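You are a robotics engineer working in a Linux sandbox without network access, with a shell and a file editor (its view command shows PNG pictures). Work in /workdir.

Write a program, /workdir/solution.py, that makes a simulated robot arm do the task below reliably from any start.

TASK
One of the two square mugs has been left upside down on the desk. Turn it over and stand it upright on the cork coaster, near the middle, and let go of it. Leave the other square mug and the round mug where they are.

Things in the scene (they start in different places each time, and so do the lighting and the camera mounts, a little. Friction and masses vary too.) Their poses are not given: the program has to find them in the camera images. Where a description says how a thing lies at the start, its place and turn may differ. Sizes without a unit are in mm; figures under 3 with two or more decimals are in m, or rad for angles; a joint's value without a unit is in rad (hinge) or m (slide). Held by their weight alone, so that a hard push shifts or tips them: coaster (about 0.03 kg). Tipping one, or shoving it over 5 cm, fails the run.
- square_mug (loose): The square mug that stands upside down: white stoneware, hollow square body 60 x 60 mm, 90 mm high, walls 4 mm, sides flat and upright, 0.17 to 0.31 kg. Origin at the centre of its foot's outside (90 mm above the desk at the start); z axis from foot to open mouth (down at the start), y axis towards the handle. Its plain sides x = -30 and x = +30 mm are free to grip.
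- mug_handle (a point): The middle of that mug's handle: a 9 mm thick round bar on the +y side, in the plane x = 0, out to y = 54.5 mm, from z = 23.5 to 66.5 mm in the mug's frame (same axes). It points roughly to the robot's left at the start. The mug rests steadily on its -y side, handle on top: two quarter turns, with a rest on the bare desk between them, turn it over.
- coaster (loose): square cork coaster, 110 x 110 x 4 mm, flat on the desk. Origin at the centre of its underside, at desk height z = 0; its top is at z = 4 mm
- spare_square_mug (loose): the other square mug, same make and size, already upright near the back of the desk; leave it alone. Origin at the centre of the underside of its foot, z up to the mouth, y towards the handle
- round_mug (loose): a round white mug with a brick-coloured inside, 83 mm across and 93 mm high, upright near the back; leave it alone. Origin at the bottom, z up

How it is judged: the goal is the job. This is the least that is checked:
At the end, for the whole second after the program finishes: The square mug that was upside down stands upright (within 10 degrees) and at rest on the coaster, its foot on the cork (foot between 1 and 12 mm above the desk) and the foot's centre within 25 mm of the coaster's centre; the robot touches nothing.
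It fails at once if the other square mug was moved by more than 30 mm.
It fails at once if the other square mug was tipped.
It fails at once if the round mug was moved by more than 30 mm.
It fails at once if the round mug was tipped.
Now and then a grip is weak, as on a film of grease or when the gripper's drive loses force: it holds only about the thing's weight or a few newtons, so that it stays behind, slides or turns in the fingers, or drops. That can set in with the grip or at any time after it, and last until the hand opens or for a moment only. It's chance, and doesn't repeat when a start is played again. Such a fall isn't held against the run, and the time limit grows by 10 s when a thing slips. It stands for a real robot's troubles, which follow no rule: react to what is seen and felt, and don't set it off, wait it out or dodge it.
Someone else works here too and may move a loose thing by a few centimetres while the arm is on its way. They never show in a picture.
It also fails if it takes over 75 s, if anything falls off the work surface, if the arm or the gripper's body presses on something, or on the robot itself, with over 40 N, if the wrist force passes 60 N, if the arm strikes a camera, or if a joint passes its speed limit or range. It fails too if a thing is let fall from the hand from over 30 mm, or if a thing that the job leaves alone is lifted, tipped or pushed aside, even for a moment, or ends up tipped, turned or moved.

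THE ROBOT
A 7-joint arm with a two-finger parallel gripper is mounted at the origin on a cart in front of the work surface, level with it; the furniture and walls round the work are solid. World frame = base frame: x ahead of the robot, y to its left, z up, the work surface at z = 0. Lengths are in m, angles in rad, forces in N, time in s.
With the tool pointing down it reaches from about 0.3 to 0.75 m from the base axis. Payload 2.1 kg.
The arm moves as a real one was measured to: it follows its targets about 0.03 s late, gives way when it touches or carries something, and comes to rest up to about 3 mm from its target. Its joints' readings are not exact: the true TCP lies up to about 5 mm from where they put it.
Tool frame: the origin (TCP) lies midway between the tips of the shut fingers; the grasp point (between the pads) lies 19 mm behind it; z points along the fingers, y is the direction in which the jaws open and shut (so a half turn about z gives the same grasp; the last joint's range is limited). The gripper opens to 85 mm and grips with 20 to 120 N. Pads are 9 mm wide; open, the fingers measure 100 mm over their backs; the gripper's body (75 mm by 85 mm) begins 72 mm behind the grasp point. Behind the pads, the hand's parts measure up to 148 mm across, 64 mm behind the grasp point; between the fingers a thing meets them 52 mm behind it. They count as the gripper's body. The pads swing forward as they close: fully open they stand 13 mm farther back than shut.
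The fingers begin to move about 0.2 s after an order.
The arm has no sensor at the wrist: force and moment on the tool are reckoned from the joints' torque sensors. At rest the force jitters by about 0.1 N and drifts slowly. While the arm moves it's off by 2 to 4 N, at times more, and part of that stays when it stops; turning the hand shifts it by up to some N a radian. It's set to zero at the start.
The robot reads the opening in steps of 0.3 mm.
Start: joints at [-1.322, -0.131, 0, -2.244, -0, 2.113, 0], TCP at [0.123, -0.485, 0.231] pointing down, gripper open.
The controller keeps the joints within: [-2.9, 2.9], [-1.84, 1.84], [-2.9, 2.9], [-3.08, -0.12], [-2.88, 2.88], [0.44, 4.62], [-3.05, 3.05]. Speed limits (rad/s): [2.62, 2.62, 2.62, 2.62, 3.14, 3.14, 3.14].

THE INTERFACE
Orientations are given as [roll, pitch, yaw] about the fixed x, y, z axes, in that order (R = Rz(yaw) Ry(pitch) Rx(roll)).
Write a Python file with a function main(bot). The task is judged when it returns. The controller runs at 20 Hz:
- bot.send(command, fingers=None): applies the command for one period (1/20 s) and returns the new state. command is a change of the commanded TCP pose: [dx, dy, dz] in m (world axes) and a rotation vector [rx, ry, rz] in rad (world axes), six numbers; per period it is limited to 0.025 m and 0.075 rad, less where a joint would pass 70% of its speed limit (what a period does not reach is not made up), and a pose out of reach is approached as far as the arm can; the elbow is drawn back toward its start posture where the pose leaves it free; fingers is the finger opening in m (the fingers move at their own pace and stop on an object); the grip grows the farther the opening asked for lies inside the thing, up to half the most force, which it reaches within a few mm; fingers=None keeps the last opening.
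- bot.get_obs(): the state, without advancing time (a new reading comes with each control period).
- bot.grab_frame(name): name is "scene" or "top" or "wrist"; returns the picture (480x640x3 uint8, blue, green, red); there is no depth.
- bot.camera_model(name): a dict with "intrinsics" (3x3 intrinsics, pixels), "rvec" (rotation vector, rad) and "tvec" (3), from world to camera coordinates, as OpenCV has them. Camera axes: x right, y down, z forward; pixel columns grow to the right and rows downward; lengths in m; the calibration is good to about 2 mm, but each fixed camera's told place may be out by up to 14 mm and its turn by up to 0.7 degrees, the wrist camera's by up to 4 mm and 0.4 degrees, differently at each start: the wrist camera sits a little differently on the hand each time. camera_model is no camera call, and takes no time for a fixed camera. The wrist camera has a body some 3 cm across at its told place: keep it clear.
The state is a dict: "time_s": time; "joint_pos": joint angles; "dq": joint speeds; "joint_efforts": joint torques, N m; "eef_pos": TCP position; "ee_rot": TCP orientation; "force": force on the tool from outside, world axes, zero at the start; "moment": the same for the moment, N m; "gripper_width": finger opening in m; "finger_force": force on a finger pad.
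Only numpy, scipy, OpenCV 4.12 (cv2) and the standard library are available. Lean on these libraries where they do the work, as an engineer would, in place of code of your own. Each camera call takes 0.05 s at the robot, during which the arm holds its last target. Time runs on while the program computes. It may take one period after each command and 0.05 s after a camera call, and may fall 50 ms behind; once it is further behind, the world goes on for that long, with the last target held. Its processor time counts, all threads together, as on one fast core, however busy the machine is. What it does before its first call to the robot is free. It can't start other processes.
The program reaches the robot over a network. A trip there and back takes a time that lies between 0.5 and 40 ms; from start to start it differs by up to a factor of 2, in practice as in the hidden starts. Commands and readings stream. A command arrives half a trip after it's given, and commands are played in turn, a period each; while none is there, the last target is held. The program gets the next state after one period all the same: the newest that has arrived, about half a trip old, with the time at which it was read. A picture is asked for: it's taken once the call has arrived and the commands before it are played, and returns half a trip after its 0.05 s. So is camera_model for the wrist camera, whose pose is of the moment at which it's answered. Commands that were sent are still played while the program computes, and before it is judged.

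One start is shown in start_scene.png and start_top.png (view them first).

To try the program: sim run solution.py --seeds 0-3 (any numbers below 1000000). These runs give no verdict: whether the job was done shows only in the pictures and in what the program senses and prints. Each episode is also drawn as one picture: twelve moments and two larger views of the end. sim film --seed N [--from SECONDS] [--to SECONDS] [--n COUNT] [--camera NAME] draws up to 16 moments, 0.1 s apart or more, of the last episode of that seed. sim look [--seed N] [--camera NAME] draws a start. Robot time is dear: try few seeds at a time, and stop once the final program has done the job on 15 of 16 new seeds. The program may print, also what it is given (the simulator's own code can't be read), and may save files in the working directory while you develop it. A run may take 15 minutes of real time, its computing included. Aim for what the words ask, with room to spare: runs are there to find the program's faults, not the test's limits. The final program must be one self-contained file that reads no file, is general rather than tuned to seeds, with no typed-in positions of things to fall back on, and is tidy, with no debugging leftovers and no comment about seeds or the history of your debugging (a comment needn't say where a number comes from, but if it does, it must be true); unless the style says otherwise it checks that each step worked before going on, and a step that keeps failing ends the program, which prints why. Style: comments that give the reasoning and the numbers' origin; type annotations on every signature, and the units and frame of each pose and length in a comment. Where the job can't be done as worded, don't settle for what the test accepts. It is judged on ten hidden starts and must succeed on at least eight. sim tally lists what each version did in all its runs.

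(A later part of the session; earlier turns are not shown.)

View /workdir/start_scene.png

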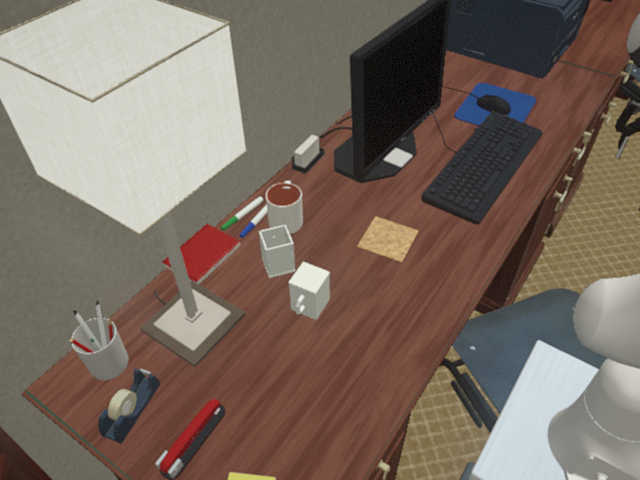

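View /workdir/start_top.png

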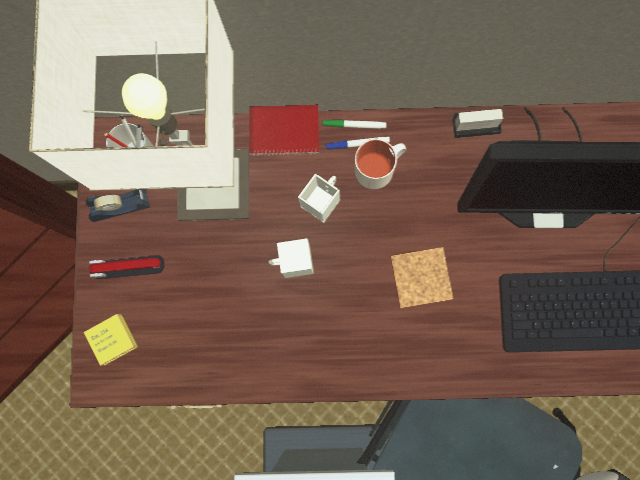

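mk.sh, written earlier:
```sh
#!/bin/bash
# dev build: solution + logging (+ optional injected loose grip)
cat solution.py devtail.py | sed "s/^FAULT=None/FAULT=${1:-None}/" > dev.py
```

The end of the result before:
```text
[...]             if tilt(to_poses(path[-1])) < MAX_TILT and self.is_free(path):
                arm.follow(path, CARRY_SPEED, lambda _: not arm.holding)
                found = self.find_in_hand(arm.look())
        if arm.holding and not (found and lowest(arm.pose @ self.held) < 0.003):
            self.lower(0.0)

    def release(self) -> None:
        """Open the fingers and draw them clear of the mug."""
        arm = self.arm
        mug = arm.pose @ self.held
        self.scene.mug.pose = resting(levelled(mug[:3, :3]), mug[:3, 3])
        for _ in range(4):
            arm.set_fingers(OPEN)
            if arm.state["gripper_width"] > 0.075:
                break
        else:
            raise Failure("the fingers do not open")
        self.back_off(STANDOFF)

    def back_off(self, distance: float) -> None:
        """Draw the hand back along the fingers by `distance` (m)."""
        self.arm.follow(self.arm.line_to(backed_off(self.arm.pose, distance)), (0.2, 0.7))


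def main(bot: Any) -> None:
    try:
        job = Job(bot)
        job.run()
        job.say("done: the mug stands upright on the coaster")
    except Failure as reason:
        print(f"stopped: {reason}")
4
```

```bash
cd /workdir && cat -n solution.py | sed -n 1,700p
```

```bash
cd /workdir && cat t18.py rep.py mk.sh devtail.py; ls d; sim tally
```

```text
     1	"""Turn the upside-down square mug over and stand it on the coaster.
     2	
     3	The hand cannot reach round the mug at desk level, so the mug gets two quarter turns, with a
     4	rest on its side between them. The program is a loop: see how the mug lies, plan the best
     5	pick-and-place from there, carry it out under the eye of the wrist camera. The same loop
     6	first shifts a hemmed-in mug into the open, recovers from a slip, and re-centres the mug.
     7	
     8	Conventions: lengths in m, angles in rad, forces in N, times in s.
     9	  pose       4x4 matrix, in the world frame unless a comment names another.
    10	  waypoint   TCP [x, y, z, roll, pitch, yaw] in the world frame; roll is near pi, and at
    11	             roll = pi the jaws are level whatever the pitch and yaw.
    12	  mug frame  axes as in the task (z to the mouth, y to the handle), but with the origin at
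    13	             the middle of the body, 45 mm from the foot.
    14	"""
    15	from __future__ import annotations
    16	
    17	from contextlib import suppress
    18	from dataclasses import dataclass
    19	from functools import cached_property
    20	from itertools import product
    21	from typing import Any, Callable, Optional
    22	
    23	import cv2
    24	import numpy as np
    25	from scipy import ndimage
    26	from scipy.optimize import least_squares
    27	from scipy.spatial.transform import Rotation
    28	
    29	Array = np.ndarray
    30	
    31	
    32	class Failure(Exception):
    33	    """The job cannot go on; the message says why."""
    34	
    35	
    36	class Retry(Exception):
    37	    """A step did not work, but the hand is empty and the step can be planned anew."""
    38	
    39	
    40	# ---------------------------------------------------------------------------- geometry
    41	
    42	def make_pose(rotation: Any = np.eye(3), position: Any = (0.0, 0.0, 0.0)) -> Array:
    43	    """Pose(s) from rotation matrices and positions (m); leading axes broadcast."""
    44	    rotation, position = np.asarray(rotation), np.asarray(position)
    45	    pose = np.zeros(np.broadcast_shapes(rotation.shape[:-2], position.shape[:-1]) + (4, 4))
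    46	    pose[..., :3, :3], pose[..., :3, 3], pose[..., 3, 3] = rotation, position, 1.0
    47	    return pose
    48	
    49	
    50	def turn(axis: str, angle: Any) -> Array:
    51	    """Rotation matrices about one coordinate axis; the result has the shape of `angle`."""
    52	    vectors = np.reshape(angle, (-1, 1)) * np.eye(3)["xyz".index(axis)]
    53	    return Rotation.from_rotvec(vectors).as_matrix().reshape(np.shape(angle) + (3, 3))
    54	
    55	
    56	def apply(pose: Array, points: Array) -> Array:
    57	    """Points (n, 3; m) given in the frame of `pose`, expressed in its parent frame."""
    58	    return points @ np.swapaxes(pose[..., :3, :3], -1, -2) + pose[..., None, :3, 3]
    59	
    60	
    61	def difference(a: Array, b: Array) -> tuple[float, float]:
    62	    """Distance (m) and angle (rad) between two poses in the same frame."""
    63	    angle = Rotation.from_matrix(a[:3, :3].T @ b[:3, :3]).magnitude()
    64	    return float(np.linalg.norm(a[:3, 3] - b[:3, 3])), float(angle)
    65	
    66	
    67	def wrap(angle: Any) -> Any:
    68	    """The same angle in [-pi, pi)."""
    69	    return (angle + np.pi) % (2 * np.pi) - np.pi
    70	
    71	
    72	def box_corners(x: Any, y: Any, z: Any) -> Array:
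    73	    """All points (m) with coordinates taken from the three lists."""
    74	    return np.array(list(product(x, y, z)), dtype=float)
    75	
    76	
    77	def box_distance(outside: Array) -> Array:
    78	    """Signed distance (m) to a box, given how far a point lies outside each pair of faces."""
    79	    return np.linalg.norm(np.maximum(outside, 0), axis=-1) + np.minimum(outside.max(-1), 0)
    80	
    81	
    82	# ---------------------------------------------------------------------------- the things
    83	
    84	@dataclass(frozen=True)
    85	class Shape:
    86	    """A mug's geometry, in m, in its own frame (origin at the middle of the body)."""
    87	    body: Array                         # corners of the convex body
    88	    handle: Array                       # centre line of the handle; may be empty
    89	    distance: Callable[[Array], Array]  # signed distance from points to the surface
    90	
    91	
    92	def square_distance(points: Array) -> Array:
    93	    """Signed distance (m) from points (mug frame) to the body or a box round the handle."""
    94	    return np.minimum(box_distance(abs(points) - [0.03, 0.03, 0.045]),
    95	                      box_distance(abs(points - [0, 0.042, 0]) - [0.0045, 0.0125, 0.026]))
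    96	
    97	
    98	def round_distance(points: Array) -> Array:
    99	    """Signed distance (m) from points (round mug's frame) to its cylinder."""
   100	    radial = np.linalg.norm(points[..., :2], axis=-1)
   101	    return box_distance(np.stack([radial - 0.0415, abs(points[..., 2]) - 0.0465], -1))
   102	
   103	
   104	# Sizes are the task's; the rounding of the handle's corners is judged from pictures.
   105	HANDLE_RADIUS = 0.0045
   106	SQUARE = Shape(box_corners((-0.03, 0.03), (-0.03, 0.03), (-0.045, 0.045)),
   107	               np.array([[0, 0.03, -0.0215], [0, 0.044, -0.0215], [0, 0.05, -0.014],
   108	                         [0, 0.05, 0.014], [0, 0.044, 0.0215], [0, 0.03, 0.0215]]),
   109	               square_distance)
   110	ROUND = Shape(np.array([[0.0415 * np.cos(a), 0.0415 * np.sin(a), z]
   111	                        for a in np.arange(16) * np.pi / 8 for z in (-0.0465, 0.0465)]),
   112	              np.zeros((0, 3)), round_distance)
   113	COASTER_SIDE, COASTER_TOP = 0.110, 0.004
   114	
   115	# The ways the square mug can rest (world orientation, up to a turn about the vertical).
   116	UPRIGHT, INVERTED, HANDLE_UP = np.eye(3), turn("y", np.pi), turn("x", np.pi / 2)
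   117	ON_SIDE = turn("y", np.pi / 2)
   118	# This half turn swaps mouth and foot, and leaves the outline as it is.
   119	END_FOR_END = make_pose(INVERTED)
   120	
   121	# How wrong a position (m) from a fixed camera alone may be: 14 mm, and 0.7 degrees at 1.4 m.
   122	FIXED_CAMERA_ERROR = 0.03
   123	
   124	
   125	@dataclass
   126	class Thing:
   127	    pose: Array                    # middle of a mug's body, or of the coaster's top
   128	    shape: Optional[Shape] = None  # None for the coaster
   129	    error: float = FIXED_CAMERA_ERROR  # m, how far off the position may be
   130	
   131	    @property
   132	    def position(self) -> Array:  # m, world
   133	        return self.pose[:3, 3]
   134	
   135	
   136	def lowest(pose: Array) -> Array:
   137	    """World height (m) of the square mug's lowest point at the given pose(s)."""
   138	    return apply(pose, np.vstack([SQUARE.body, SQUARE.handle]))[..., 2].min(-1)
   139	
   140	
   141	def resting(rotation: Array, place: Array, floor: float = 0.0) -> Array:
   142	    """Square mug pose(s) with its middle over `place` (world x, y) and touching `floor` (z)."""
   143	    pose = make_pose(rotation, np.concatenate([place[..., :2], 0 * place[..., :1]], -1))
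   144	    pose[..., 2, 3] = floor - lowest(pose)
   145	    return pose
   146	
   147	
   148	def levelled(rotation: Array) -> Array:
   149	    """The nearest world orientation in which the mug rests on a face (not on its handle)."""
   150	    ups = np.array([[0, 0, 1], [0, 0, -1], [0, 1, 0], [1, 0, 0], [-1, 0, 0]]) @ rotation.T
   151	    correction = Rotation.align_vectors([[0, 0, 1]], [ups[np.argmax(ups[:, 2])]])[0]
   152	    return correction.as_matrix() @ rotation
   153	
   154	
   155	# ---------------------------------------------------------------------------- vision
   156	
   157	class View:
   158	    """A picture, sorted by colour into materials, with the camera's pose."""
   159	
   160	    def __init__(self, image: Array, intrinsics: Array, camera: Array) -> None:
   161	        self.intrinsics, self.camera = intrinsics, camera  # camera: its pose in the world
   162	        self.from_world = np.linalg.inv(camera)
   163	        blue, green, red = cv2.split(cv2.GaussianBlur(image, (5, 5), 0.8).astype(np.float32) + 4)
   164	        self.blue, self.brightness, self.red = blue, green, red
   165	        # Log colour ratios do not depend on shading, and taking them relative to the desk's
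   166	        # removes the tint of the light. In sample pictures the desk lies near (0.45, 0.2);
   167	        # relative to it stoneware lies near (-0.43, -0.13), cork near (-0.2, 0.2) and the
   168	        # round mug's inside near (0.27, 0.19). The limits run between these clusters.
   169	        a, b = cv2.log(red / green), cv2.log(green / blue)
   170	        few_a, few_b = a[::4, ::4], b[::4, ::4]
   171	        desk = (abs(few_a - 0.45) < 0.15) & (abs(few_b - 0.2) < 0.18)
   172	        a -= np.median(few_a[desk]) if desk.sum() > 500 else 0.45
   173	        b -= np.median(few_b[desk]) if desk.sum() > 500 else 0.2
   174	        lit = red > 45
   175	        cork = lit & (b > 0.11) & (b < 0.4) & (a < -0.09) & ((a > -0.29) | (red > 235))
   176	        self.cork = cv2.morphologyEx(np.uint8(cork), cv2.MORPH_OPEN, np.ones((3, 3))) > 0
   177	        self.wood = lit & ~cork & (a > -0.22) & (a < 0.13) & (abs(b) < 0.16)
   178	        self.white = (green > 58) & (a <= -0.22) & (a > -0.7) & (b < 0.08) & (b > -0.42)
   179	        self.black = (green < 75) & (a <= -0.22)
   180	        self.brick = lit & (a > 0.13) & (a < 0.5) & (b > 0.07) & (b < 0.4)
   181	        # A mug's outline is trusted only against desk or cork: anything else may hide it.
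   182	        # Up to 4 pixels of mixed colour may lie between.
   183	        self.ground = self.wood | self.cork
   184	        inner = cv2.erode(np.uint8(self.white), cv2.getStructuringElement(cv2.MORPH_CROSS, (3, 3)))
   185	        self.outline = (self.white & (inner == 0)
   186	                        & (cv2.dilate(np.uint8(self.ground), np.ones((9, 9))) > 0))
   187	
   188	    def hide(self, corners: Array) -> None:
   189	        """Draw no conclusions on mugs from pixels that a convex thing (world corners, m) covers."""
   190	        shown = self.silhouette(Shape(corners, np.zeros((0, 3)), square_distance), np.eye(4)) == 0
   191	        self.white &= shown
   192	        self.ground &= shown
   193	        self.outline &= shown
   194	
   195	    @cached_property
   196	    def edges(self) -> Array:
   197	        """Points (column, row) on the seen outlines, to a fraction of a pixel.
   198	
   199	        A colour limit puts the edge a pixel or two off, by an amount that depends on the
   200	        background. So each point is moved along the normal to where the colour is half way.
   201	        """
   202	        rows, columns = (index[::2] for index in np.nonzero(self.outline))
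   203	        soft = cv2.GaussianBlur(np.float32(self.white), (7, 7), 0)
   204	        normals = -np.column_stack([cv2.Sobel(soft, -1, *order)[rows, columns] for order in ((1, 0), (0, 1))])
   205	        normals /= np.linalg.norm(normals, axis=1, keepdims=True) + 1e-6
   206	        points = np.column_stack([columns, rows])
   207	        across = points[:, None] + np.arange(-3, 6)[:, None] * normals[:, None]
   208	        red, blue = (ndimage.map_coordinates(channel, across.T[::-1], order=1, mode="nearest")
   209	                     for channel in (self.red, self.blue))
   210	        warmth = red - blue * red[0] / blue[0]  # zero on stoneware, however it is shaded
   211	        covered = 1 - np.clip(warmth / np.maximum(warmth[-2:].mean(0), 1), 0, 1.3)
   212	        return points + (covered[:-2].sum(0) - 3.5)[:, None] * normals
   213	
   214	    def project(self, points: Array) -> tuple[Array, Array]:
   215	        """Pixels (column, row) and depths (m) of world points (m)."""
   216	        local = points @ self.from_world[:3, :3].T + self.from_world[:3, 3]
   217	        depth = np.maximum(local[..., 2:], 0.02)
   218	        return local[..., :2] / depth * self.intrinsics[0, 0] + self.intrinsics[:2, 2], depth[..., 0]
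   219	
   220	    def sample(self, picture: Array, points: Array) -> Array:
   221	        """Values of `picture` where world points (m) appear; zero outside the frame."""
   222	        pixels = np.rint(self.project(points)[0]).astype(int) + 1
   223	        padded = np.pad(picture, 1)
   224	        return padded[pixels[..., 1].clip(0, len(padded) - 1),
   225	                      pixels[..., 0].clip(0, padded.shape[1] - 1)]
   226	
   227	    def plane_map(self, plane: Array, pitch: float, count: int) -> Array:
   228	        """Homography to pixels from a count x count raster (`pitch` m) centred on a pose's xy plane."""
   229	        half = pitch * (count - 1) / 2
   230	        raster = np.array([[pitch, 0, -half], [0, pitch, -half], [0, 0, 0], [0, 0, 1]])
   231	        return self.intrinsics @ (self.from_world @ plane @ raster)[:3]
   232	
   233	    def pixel_size(self, point: Array) -> float:
   234	        """Width (m) of a pixel at a world point."""
   235	        return float(self.project(point)[1]) / self.intrinsics[0, 0]
   236	
   237	    def silhouette(self, shape: Shape, pose: Array) -> Array:
   238	        """Mask of the pixels that the shape would cover."""
   239	        mask = np.zeros(self.white.shape, np.uint8)
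   240	        body, handle = (np.int32(np.rint(self.project(apply(pose, points))[0] * 8))
   241	                        for points in (shape.body, shape.handle))
   242	        cv2.fillConvexPoly(mask, cv2.convexHull(body), 1, shift=3)
   243	        if len(handle):
   244	            thickness = int(2 * HANDLE_RADIUS / self.pixel_size(pose[:3, 3])) - 1  # OpenCV adds one
   245	            cv2.polylines(mask, [handle], False, 1, max(thickness, 1), shift=3)
   246	        return mask
   247	
   248	
   249	@dataclass
   250	class Match:
   251	    """A pose, and the shares of its outline that the picture bears out or refutes."""
   252	    pose: Array
   253	    found: float    # share lying on a seen outline
   254	    refuted: float  # share lying on bare desk or cork
   255	
   256	    @property
   257	    def score(self) -> float:
   258	        return self.found - 2 * self.refuted
   259	
   260	    @property
   261	    def good(self) -> bool:
   262	        # Of a held mug, the hand alone hides up to two thirds of the outline.
   263	        return self.found > 0.2 and self.refuted < 0.15 * self.found
   264	
   265	
   266	def judge(view: View, shape: Shape, pose: Array) -> Match:
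   267	    """Compare the outline that the shape would have at `pose` with the picture."""
   268	    contours = cv2.findContours(view.silhouette(shape, pose), cv2.RETR_EXTERNAL,
   269	                                cv2.CHAIN_APPROX_NONE)[0]
   270	    if not contours:
   271	        return Match(pose, 0.0, 0.0)
   272	    columns, rows = np.vstack(contours)[:, 0].T
   273	    reach = max(1, round(0.0015 / view.pixel_size(pose[:3, 3])))  # pixels in 1.5 mm
< truncated lines 274-464 >
...lack (monitor) to both cameras.
   465	        known = sum(top.silhouette(mug.shape, mug.pose) for mug in (self.mug, self.spare, self.round))
   466	        unknown = cv2.dilate(known, np.ones((9, 9))) == 0
   467	        bright = [view.white & (view.brightness > 160) for view in (top, side)]
   468	        shade = in_both(big_patches(bright[0] & unknown, 15), bright[1])
   469	        # The keyboard is dark too, but flat: the monitor is the patch with the blackest spot.
   470	        patches = ndimage.label(big_patches(cv2.medianBlur(np.uint8(~top.ground), 7), 21))[0]
   471	        blackness = top.sample((top.black & (patches > 0)) / cv2.blur(top.brightness, (21, 21)), GRID[:, :, 0])
   472	        monitor = patches == top.sample(patches, GRID[:, :, 0]).flat[np.argmax(blackness)]
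   473	        dark = ~big_patches(side.ground | (side.brightness > 75), 15)  # glare on it is bridged
   474	        taken = shade | in_both(monitor & (patches > 0), dark)
   475	        if shade.any():  # the thin pole stands under the middle of the shade
   476	            cells = GRID[shade]
   477	            pole = (cells.min(0) + cells.max(0)) / 2
   478	            taken |= (np.linalg.norm(GRID[..., :2] - pole[:2], axis=-1) < 0.03) & (GRID[..., 2] < pole[2])
   479	        # Low things: whatever else covers the desk, as seen from above.
   480	        clutter = ~top.ground & unknown
   481	        for mask, height in ((clutter, DARK_CLUTTER_HEIGHT), (clutter & ~top.black, CLUTTER_HEIGHT)):
   482	            layers = round(height / CELL)
   483	            taken[:, :, :layers] |= top.sample(big_patches(mask, 5), GRID[:, :, :layers])
   484	        return ndimage.distance_transform_edt(~taken) * CELL - CELL / 2
   485	
   486	    def clearance(self, points: Array, radii: Any, with_mug: bool = False) -> Array:
   487	        """Room (m) round spheres at world points, less what the obstacles' places may be off."""
   488	        inside = points.clip(GRID_LOW, GRID[-1, -1, -1])
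   489	        cells = np.moveaxis((inside - GRID_LOW) / CELL, -1, 0)
   490	        mapped = ndimage.map_coordinates(self.field, cells, order=1, mode="nearest")
   491	        furniture = np.hypot(mapped.clip(0), np.linalg.norm(points - inside, axis=-1))
   492	        # Brushing furniture matters less than brushing a mug, so room to it counts for more.
   493	        free = 1.5 * (furniture - radii - self.margin)
   494	        for thing in [self.spare, self.round] + [self.mug] * with_mug:
   495	            local = (points - thing.position) @ thing.pose[:3, :3]
   496	            free = np.minimum(free, thing.shape.distance(local) - radii - thing.error)
   497	        return free
   498	
   499	    def update(self, view: View, share: float = 0.5) -> bool:
   500	        """Track everything in a wrist picture; say whether `share` of the mug's outline was found."""
   501	        found = self._track(view, self.mug, share)
   502	        self._track(view, self.spare, 0.33)
   503	        self._track(view, self.round, 0.33)
   504	        self.track_coaster(view)
   505	        return found
   506	
   507	    @staticmethod
   508	    def _error(view: View, position: Array) -> float:
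   509	        """Likely error (m) of a wrist measurement, which grows with range and slant."""
   510	        sight = view.camera[:3, 3] - position
   511	        distance = np.linalg.norm(sight)
   512	        return float((0.002 + 0.007 * distance) * distance / max(sight[2], 0.02))
   513	
   514	    def _apart(self, poses: Array, thing: Thing) -> Array:
   515	        """Those poses at which `thing` would not stand inside another mug."""
   516	        for other in (self.mug, self.spare, self.round):
   517	            if other is not thing:
   518	                poses = poses[np.linalg.norm(poses[:, :2, 3] - other.position[:2], axis=1) > 0.058]
   519	        return poses
   520	
   521	    def _track(self, view: View, thing: Thing, share: float) -> bool:
   522	        """Follow a mug that may have been pushed by a few cm; say whether it was seen."""
   523	        if view.sample(np.ones_like(view.white), apply(thing.pose, thing.shape.body)).mean() < 0.6:
   524	            return False
   525	        match = fit(view, thing.shape, thing.pose)
   526	        if match.refuted > 0.04 or (thing is self.mug and match.found < 0.8):
   527	            yaws = np.radians(np.arange(-36, 37, 12) if thing.shape is SQUARE else [0])
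   528	            starts = self._apart(poses_around(thing.pose, 0.07, yaws), thing)
   529	            match = max([match] + search(view, thing.shape, starts, 3), key=lambda m: m.score)
   530	        if not match.good or match.found < share or not len(self._apart(match.pose[None], thing)):
   531	            return False
   532	        if thing is self.mug:  # the body looks the same after a quarter turn: check the handle's side
   533	            turned = match.pose @ make_pose(turn("z", np.pi / 2 * np.arange(1, 4)))
   534	            other = max((judge(view, SQUARE, pose) for pose in turned if lowest(pose) > -0.012),
   535	                        key=lambda m: m.score)
   536	            if other.score > match.score + 0.03:
   537	                match = other
   538	        # The mug to be gripped always takes the newest view: that one shares the hand's errors.
   539	        error = self._error(view, match.pose[:3, 3])
   540	        if (thing is self.mug or error < 1.3 * thing.error
   541	                or difference(match.pose, thing.pose)[0] > 1.5 * (error + thing.error)):
   542	            thing.pose, thing.error = match.pose, error
   543	        return True
   544	
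   545	    def track_coaster(self, view: View) -> None:
   546	        """Take the coaster's pose from a wrist picture that shows it well, or shows it has moved."""
   547	        coaster, error = self.coaster, self._error(view, self.coaster.position)
   548	        if error > 0.012:
   549	            return
   550	        pose, leeway = find_coaster(view, coaster.pose, 0.07, 0.002)
   551	        moved = difference(pose, coaster.pose)[0] > error + 0.006
   552	        if moved or error + leeway / 2 < max(coaster.error, 0.01):
   553	            coaster.pose, coaster.error = pose, min(error + leeway / 2, FIXED_CAMERA_ERROR)
   554	
   555	    def recover(self, view: View) -> bool:
   556	        """Find the mug near its last place, however it lies now; say whether that worked."""
   557	        yaws = np.radians(np.arange(0, 360, 12))
   558	        matches = []
   559	        for rotation in (UPRIGHT, HANDLE_UP, ON_SIDE):
   560	            starts = poses_around(resting(rotation, self.mug.position), 0.13, yaws)
   561	            matches += search(view, SQUARE, self._apart(starts, self.mug), 4)
   562	        best = max(matches, key=lambda match: match.score, default=None)
   563	        if best is None or not best.good or best.found < 0.55:
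   564	            return False
   565	        # The outline does not tell mouth from foot: take the smaller turn from the last pose.
   566	        pose = min(best.pose, best.pose @ END_FOR_END, key=lambda p: difference(p, self.mug.pose)[1])
   567	        self.mug.pose, self.mug.error = pose, self._error(view, pose[:3, 3])
   568	        return True
   569	
   570	
   571	# ---------------------------------------------------------------------------- the arm's model
   572	
   573	# Franka arm, modified Denavit-Hartenberg rows (a in m, d in m, alpha); it reproduces the
   574	# reported TCP with the TCP 298.4 mm along the last axis.
   575	LINKS = [(0, 0.333, 0), (0, 0, -np.pi / 2), (0, 0.316, np.pi / 2), (0.0825, 0, np.pi / 2),
   576	         (-0.0825, 0.384, -np.pi / 2), (0, 0, np.pi / 2), (0.088, 0, np.pi / 2)]
   577	LINK_POSES = [make_pose(turn("x", alpha), [a, 0, 0]) @ make_pose(position=[0, 0, d])
   578	              for a, d, alpha in LINKS]
   579	WRIST_TO_TCP = 0.2984
   580	JOINT_LOW = np.array([-2.9, -1.84, -2.9, -3.08, -2.88, 0.44, -3.05])
   581	JOINT_HIGH = np.array([2.9, 1.84, 2.9, -0.12, 2.88, 4.62, 3.05])
   582	# Beyond these sizes of joints 3, 5 and 6, elbow or wrist is on its way to flipping over.
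   583	JOINT_EASY = np.array([np.inf, np.inf, 0.9, np.inf, 1.45, 2.85, np.inf])
   584	JOINT_SPEED = np.array([2.62, 2.62, 2.62, 2.62, 3.14, 3.14, 3.14])
   585	POSTURE = np.array([-1.322, -0.131, 0, -2.244, 0, 2.113, 0])
   586	# Share of the way to POSTURE that the controller takes per period, as estimated from logged motion.
   587	POSTURE_GAIN = 0.032 * np.array([0, 1, 1, 1, 1, 1, 0])
   588	PERIOD = 0.05
   589	
   590	# Spheres (x, y, z, radius; m) round the open hand in the tool frame, after the task's figures:
   591	# pads, finger links, body, wrist camera and flange.
   592	HAND_SPHERES = np.array(
   593	    [[0, sign * y, z, radius] for sign in (-1, 1) for y, z, radius in
   594	     [(0.046, -0.013, 0.007), (0.046, -0.026, 0.007), (0.046, -0.042, 0.010),
   595	      (0.050, -0.061, 0.015), (0.055, -0.081, 0.020), (0.042, -0.102, 0.024)]]
   596	    + [[0, 0, -0.095, 0.024], [0, 0, -0.125, 0.048], [0, 0, -0.165, 0.048],
   597	       [-0.066, -0.021, -0.172, 0.03], [0, 0, -0.215, 0.07], [0, 0, -WRIST_TO_TCP, 0.06]])
   598	# Generous spheres round forearm and wrist, by link index, in the links' frames (m).
   599	ARM_SPHERES = {4: np.array([[0, 0, -0.3, 0.075], [0, 0.01, -0.2, 0.075], [0, 0.06, -0.1, 0.065],
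   600	                            [0, 0.07, 0, 0.07]]),
   601	               5: np.array([[0, 0, 0, 0.065], [0.088, 0.03, 0, 0.065]])}
   602	# Spheres round the square mug, in its frame (m).
   603	MUG_SPHERES = np.vstack([
   604	    np.pad(box_corners((-0.016, 0.016), (-0.016, 0.016), (-0.031, 0, 0.031)), ((0, 0), (0, 1)),
   605	           constant_values=0.02), [[0, 0.045, -0.015, 0.014], [0, 0.045, 0.015, 0.014]]])
   606	
   607	
   608	def link_frames(joints: Array) -> Array:
   609	    """World poses (n, 7, 4, 4) of the links for joint angles (n, 7)."""
   610	    frames = np.array(LINK_POSES) @ make_pose(turn("z", joints))
   611	    for link in range(1, 7):
   612	        frames[:, link] = frames[:, link - 1] @ frames[:, link]
   613	    return frames
   614	
   615	
   616	def durations(path: Array, speed: tuple[float, float]) -> Array:
   617	    """Time (s) for each leg of path(s) of waypoints, at a speed (m/s, rad/s)."""
   618	    legs = np.diff(path, axis=-2)
   619	    return np.maximum(np.linalg.norm(legs[..., :3], axis=-1) / speed[0],
   620	                      np.linalg.norm(legs[..., 3:], axis=-1) / speed[1])
   621	
   622	
   623	def predict_joints(start: Array, paths: Array, speed: tuple[float, float]) -> Array:
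   624	    """Joint angles (n, k, 7) that the controller will use along paths of waypoints (n, k, 6).
   625	
   626	    The speed (m/s, rad/s) matters because the elbow creeps. A path out of reach gets NaN.
   627	    """
   628	    joints = np.broadcast_to(start, (len(paths), 7))
   629	    # Starting and settling add about 0.5 s to a move.
   630	    times = np.pad(durations(paths, speed) + 0.5 / (paths.shape[1] - 1), ((0, 0), (1, 0)))
   631	    result = []
   632	    for goal, time in zip(np.swapaxes(to_poses(paths), 0, 1), times.T):
   633	        for periods in (time[:, None] / PERIOD, 0):  # the second pass only refines
   634	            frames = link_frames(joints)
   635	            axes, last = frames[..., :3, 2], frames[:, 6]
   636	            tcp = last[:, :3, 3] + WRIST_TO_TCP * last[:, :3, 2]
   637	            jacobian_t = np.concatenate([np.cross(axes, tcp[:, None] - frames[..., :3, 3]), axes], -1)
   638	            error = np.hstack([goal[:, :3, 3] - tcp,
   639	                               np.cross(last[:, :3, :3], goal[:, :3, :3], axis=1).sum(2) / 2])
   640	            pull = periods * POSTURE_GAIN * (POSTURE - joints)
   641	            jacobian = np.swapaxes(jacobian_t, 1, 2)
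   642	            task = np.linalg.solve(jacobian @ jacobian_t + 1e-4 * np.eye(6),
   643	                                   error[..., None] - jacobian @ pull[..., None])
   644	            joints = joints + pull + (jacobian_t @ task)[..., 0]
   645	        result.append(np.where(np.linalg.norm(error, axis=1, keepdims=True) < 0.04, joints, np.nan))
   646	    return np.stack(result, 1)
   647	
   648	
   649	def to_poses(waypoints: Array) -> Array:
   650	    """TCP poses of waypoints (..., 6)."""
   651	    rotations = Rotation.from_euler("xyz", waypoints[..., 3:].reshape(-1, 3)).as_matrix()
   652	    return make_pose(rotations.reshape(waypoints.shape[:-1] + (3, 3)), waypoints[..., :3])
   653	
   654	
   655	def to_waypoints(poses: Array, near_yaw: Any = None) -> Array:
   656	    """Waypoints of TCP poses, with the yaw within half a turn of `near_yaw`.
   657	
   658	    By default that is the wrist's bearing, where the last joint is near the middle of its
   659	    range, so that a path between two such waypoints does not wind that joint up.
   660	    """
   661	    angles = Rotation.from_matrix(poses[..., :3, :3].reshape(-1, 3, 3)).as_euler("xyz")
   662	    roll, pitch, yaw = np.moveaxis(angles.reshape(poses.shape[:-2] + (3,)), -1, 0)
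   663	    if near_yaw is None:
   664	        near_yaw = wrist_bearing(poses)
   665	    return np.concatenate([poses[..., :3, 3], np.stack(
   666	        [roll % (2 * np.pi), pitch, near_yaw + wrap(yaw - near_yaw)], -1)], -1)
   667	
   668	
   669	def wrist_bearing(poses: Array) -> Array:
   670	    """Direction of the wrist from the base axis, for TCP poses."""
   671	    wrist = poses[..., :3, 3] - WRIST_TO_TCP * poses[..., :3, 2]
   672	    return np.arctan2(wrist[..., 1], wrist[..., 0])
   673	
   674	
   675	def tilt(poses: Array) -> Array:
   676	    """Angle of the tool from pointing straight down."""
   677	    return np.arccos(np.clip(-poses[..., 2, 2], -1, 1))
   678	
   679	
   680	def backed_off(poses: Array, distance: float) -> Array:
   681	    """TCP poses drawn back along the fingers by `distance` (m)."""
   682	    return poses @ make_pose(position=[0, 0, -distance])
   683	
   684	
   685	def line(start: Array, goal: Array, count: int = 6) -> Array:
   686	    """`count` waypoints (..., count, 6) evenly from one waypoint to another."""
   687	    return np.linspace(*np.broadcast_arrays(start, goal), count, axis=-2)
   688	
   689	
   690	def arc(start: Array, goal: Array, rise: Any) -> Array:
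   691	    """Like `line`, but bowed upwards by `rise` (m) in the middle."""
   692	    path = line(start, goal, 18)
   693	    path[..., 2] += np.multiply.outer(rise, np.sin(np.linspace(0, np.pi, 18)))
   694	    return path
   695	
   696	
   697	# ---------------------------------------------------------------------------- planning
   698	
   699	STANDOFF = 0.10      # m along the fingers, from a grasp to where the hand is clear of the mug
   700	CARRY_GAP = 0.02     # m under the carried mug: low, so that a drop neither bounces nor rolls far
```

```text
from t7 import *
import glob
class WB:
    def grab_frame(s,n): return s.im
b=B(pickle.load(open('d/p0.pkl','rb')));arm=S.Arm(b);arm.bot=WB();sc=S.Scene(*load(0)[1])
sc.spare.pose[:2,3]=[.742,-.038]
SH,L=pickle.load(open('d/r14.pkl','rb'));W=[x for x in SH if x[0]=='wrist']
for t in (5,14.7,17.2,18.1,26.9,28.6):
    x=min(W,key=lambda x:abs(x[2]['time_s']-t));arm.state=x[2];arm.bot.im=x[1];v=arm.look()
    sc.mug.pose=S.resting(S.INVERTED,np.array([.47,-.03]) if t<20 else np.array([.5,-.19]));t0=time.process_time();r=sc.recover(v);t0=time.process_time()-t0
    P=sc.mug.pose;print(t,r,round(t0,2),P[2,:3],P[:3,3],[round(S.judge(v,S.SQUARE,P@S.make_pose(S.turn('z',k*np.pi/2))).score,2) for k in range(4)],end=' ')
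    for k in (1,3):
        sc.mug.pose=S.resting(P[:3,:3]@S.turn('z',k*np.pi/2),P[:3,3]);sc.mug.pose[2,3]=P[2,3];print(sc._track(v,sc.mug,.45),round(S.difference(sc.mug.pose,P)[1],2),end=' ')
    print()
s=open('/workdir/solution.py').read()
def rep(a,b):
    global s
    assert s.count(a)==1,(s.count(a),a)
    s=s.replace(a,b)
def save(): open('/workdir/solution.py','w').write(s)
#!/bin/bash
# dev build: solution + logging (+ optional injected loose grip)
cat solution.py devtail.py | sed "s/^FAULT=None/FAULT=${1:-None}/" > dev.py

import pickle as _pk, time as _t
_SH=[];_LOG=[]
def _wrap(cls,name):
    f=getattr(cls,name)
    def g(self,*a,**k):
        t0=self.arm.state['time_s']
        try:
            r=f(self,*a,**k)
        except Exception as e:
            print(f'      {name} {t0:.1f}-{self.arm.state["time_s"]:.1f} raised {e}');raise
        s=self.scene
        if name=='slipped':
            d=difference(self.held,self.gripped)
            if r or d[0]>.003 or d[1]>.04: print(f'      slipped {t0:.1f} {r} {d[0]*1e3:.1f}mm {np.degrees(d[1]):.1f}deg ff {self.arm.state["finger_force"]:.0f}')
        else:
            x=''
            if name in('survey','look_at_mug'): x=f'mug {s.mug.position.round(3)} up {s.mug.pose[2,:3].round(1)} '+' '.join(f'{k.position[:2].round(3)}~{k.error*1e3:.0f}' for k in(s.spare,s.round,s.coaster))
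            if name in('lower','put_down','find_in_hand'): x=f'gap {float(lowest(self.arm.pose@self.held))*1e3:.1f} up {(self.arm.pose@self.held)[2,:3].round(2)} F {self.arm.state["force"].round(1)} w {self.arm.state["gripper_width"]:.3f}'
            if name=='grip': x=f'held {self.held[:3,3].round(4)} mount {self.arm.mount[:3,3].round(4)}'
            print(f'      {name} {t0:.1f}-{self.arm.state["time_s"]:.1f} {r} {x}')
        return r
    setattr(cls,name,g)
for _n in 'survey look_at_mug grip carry lower put_down find_in_hand slipped'.split(): _wrap(Job,_n)
_pp=Planner.pick_and_place
def _pp2(self,*a):
    p=_pp(self,*a);pk=self.scene.mug.pose@p.grasp
    print(f'      plan cost {p.cost:.1f} pick {to_waypoints(pk)[[0,1,4,5]].round(2)} place {to_waypoints(p.goal@p.grasp)[[0,1,4,5]].round(2)} gap {self.hand_gap(pk):.3f} jaw {abs(p.grasp[:3,1]).argmax()} margin {self.scene.margin}');return p
Planner.pick_and_place=_pp2
FAULT=None
class _Bot:
    def __init__(s,b): s.b=b;s.grips=0;s.t=None;s.f=OPEN
    def get_obs(s): return s.b.get_obs()
    def camera_model(s,n): return s.b.camera_model(n)
    def grab_frame(s,n):
        im=s.b.grab_frame(n);_SH.append((n,cv2.imencode('.png',im,[cv2.IMWRITE_PNG_COMPRESSION,0])[1] if 0 else im,s.b.get_obs()));return im
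    def send(s,c,f=None):
        t=s.b.get_obs()['time_s'] if FAULT else 0
        if f is not None and f!=s.f:
            s.f=f;s.t=None
            if f==SHUT: s.grips+=1;s.t=t
        if FAULT and s.t is not None and s.grips in FAULT:
            t0,t1,w=FAULT[s.grips];f=w if t0<t-s.t<t1 else SHUT
        o=s.b.send(c,f);_LOG.append((c,o));return o
_main=main
def main(bot):
    import glob
    try: _main(_Bot(bot))
    finally:
        F=np.array([o['force'] for c,o in _LOG]);print('max |F|',np.linalg.norm(F,axis=1).max().round(1),'qmax',abs(np.array([o['joint_pos'] for c,o in _LOG])).max(0).round(2),'file',len(glob.glob('/workdir/d/r*.pkl')))
        _pk.dump((_SH,_LOG),open(f'/workdir/d/r{len(glob.glob("/workdir/d/r*.pkl"))}.pkl','wb'))
a.png
b.png
exp.pkl
m.png
ns.pkl
p0.pkl
p1.pkl
p2.pkl
p3.pkl
p4.pkl
p5.pkl
p6.pkl
p7.pkl
p8.pkl
p9.pkl
r0.pkl
r1.pkl
r10.pkl
r11.pkl
r12.pkl
r13.pkl
r14.pkl
r2.pkl
r3.pkl
r4.pkl
r5.pkl
r6.pkl
r7.pkl
r8.pkl
r9.pkl
version 1, probe.py: 1 runs, on seeds 0; peak wrist force 0 N, highest fall 0 mm, largest shift of a thing to be left alone 0 mm
version 2, probe.py: 9 runs, on seeds 1,5-7,10,13,17,20,22; peak wrist force 0 N, highest fall 0 mm, largest shift of a thing to be left alone 0 mm
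version 3, exp.py: 1 runs, on seeds 1; peak wrist force 5 N, highest fall 0 mm, largest shift of a thing to be left alone 0 mm
version 4, dev.py: 2 runs, on seeds 0,13; peak wrist force 8 N, highest fall 0 mm, largest shift of a thing to be left alone 0 mm
version 5, dev.py: 3 runs, on seeds 5-7; peak wrist force 9 N, highest fall 0 mm, largest shift of a thing to be left alone 0 mm
version 6, dev.py: 1 runs, on seeds 17; peak wrist force 9 N, highest fall 24 mm, largest shift of a thing to be left alone 0 mm
version 7, dev.py: 1 runs, on seeds 20; peak wrist force 8 N, highest fall 33 mm, largest shift of a thing to be left alone 0 mm
version 8, dev.py: 1 runs, on seeds 1; peak wrist force 11 N, highest fall 31 mm, largest shift of a thing to be left alone 0 mm
version 9, dev.py: 6 runs, on seeds 1-3,10,21-22; peak wrist force 9 N, highest fall 0 mm, largest shift of a thing to be left alone 0 mm
version 10, dev.py: 1 runs, on seeds 3; peak wrist force 8 N, highest fall 0 mm, largest shift of a thing to be left alone 0 mm
The program as it stands hasn't run.
```

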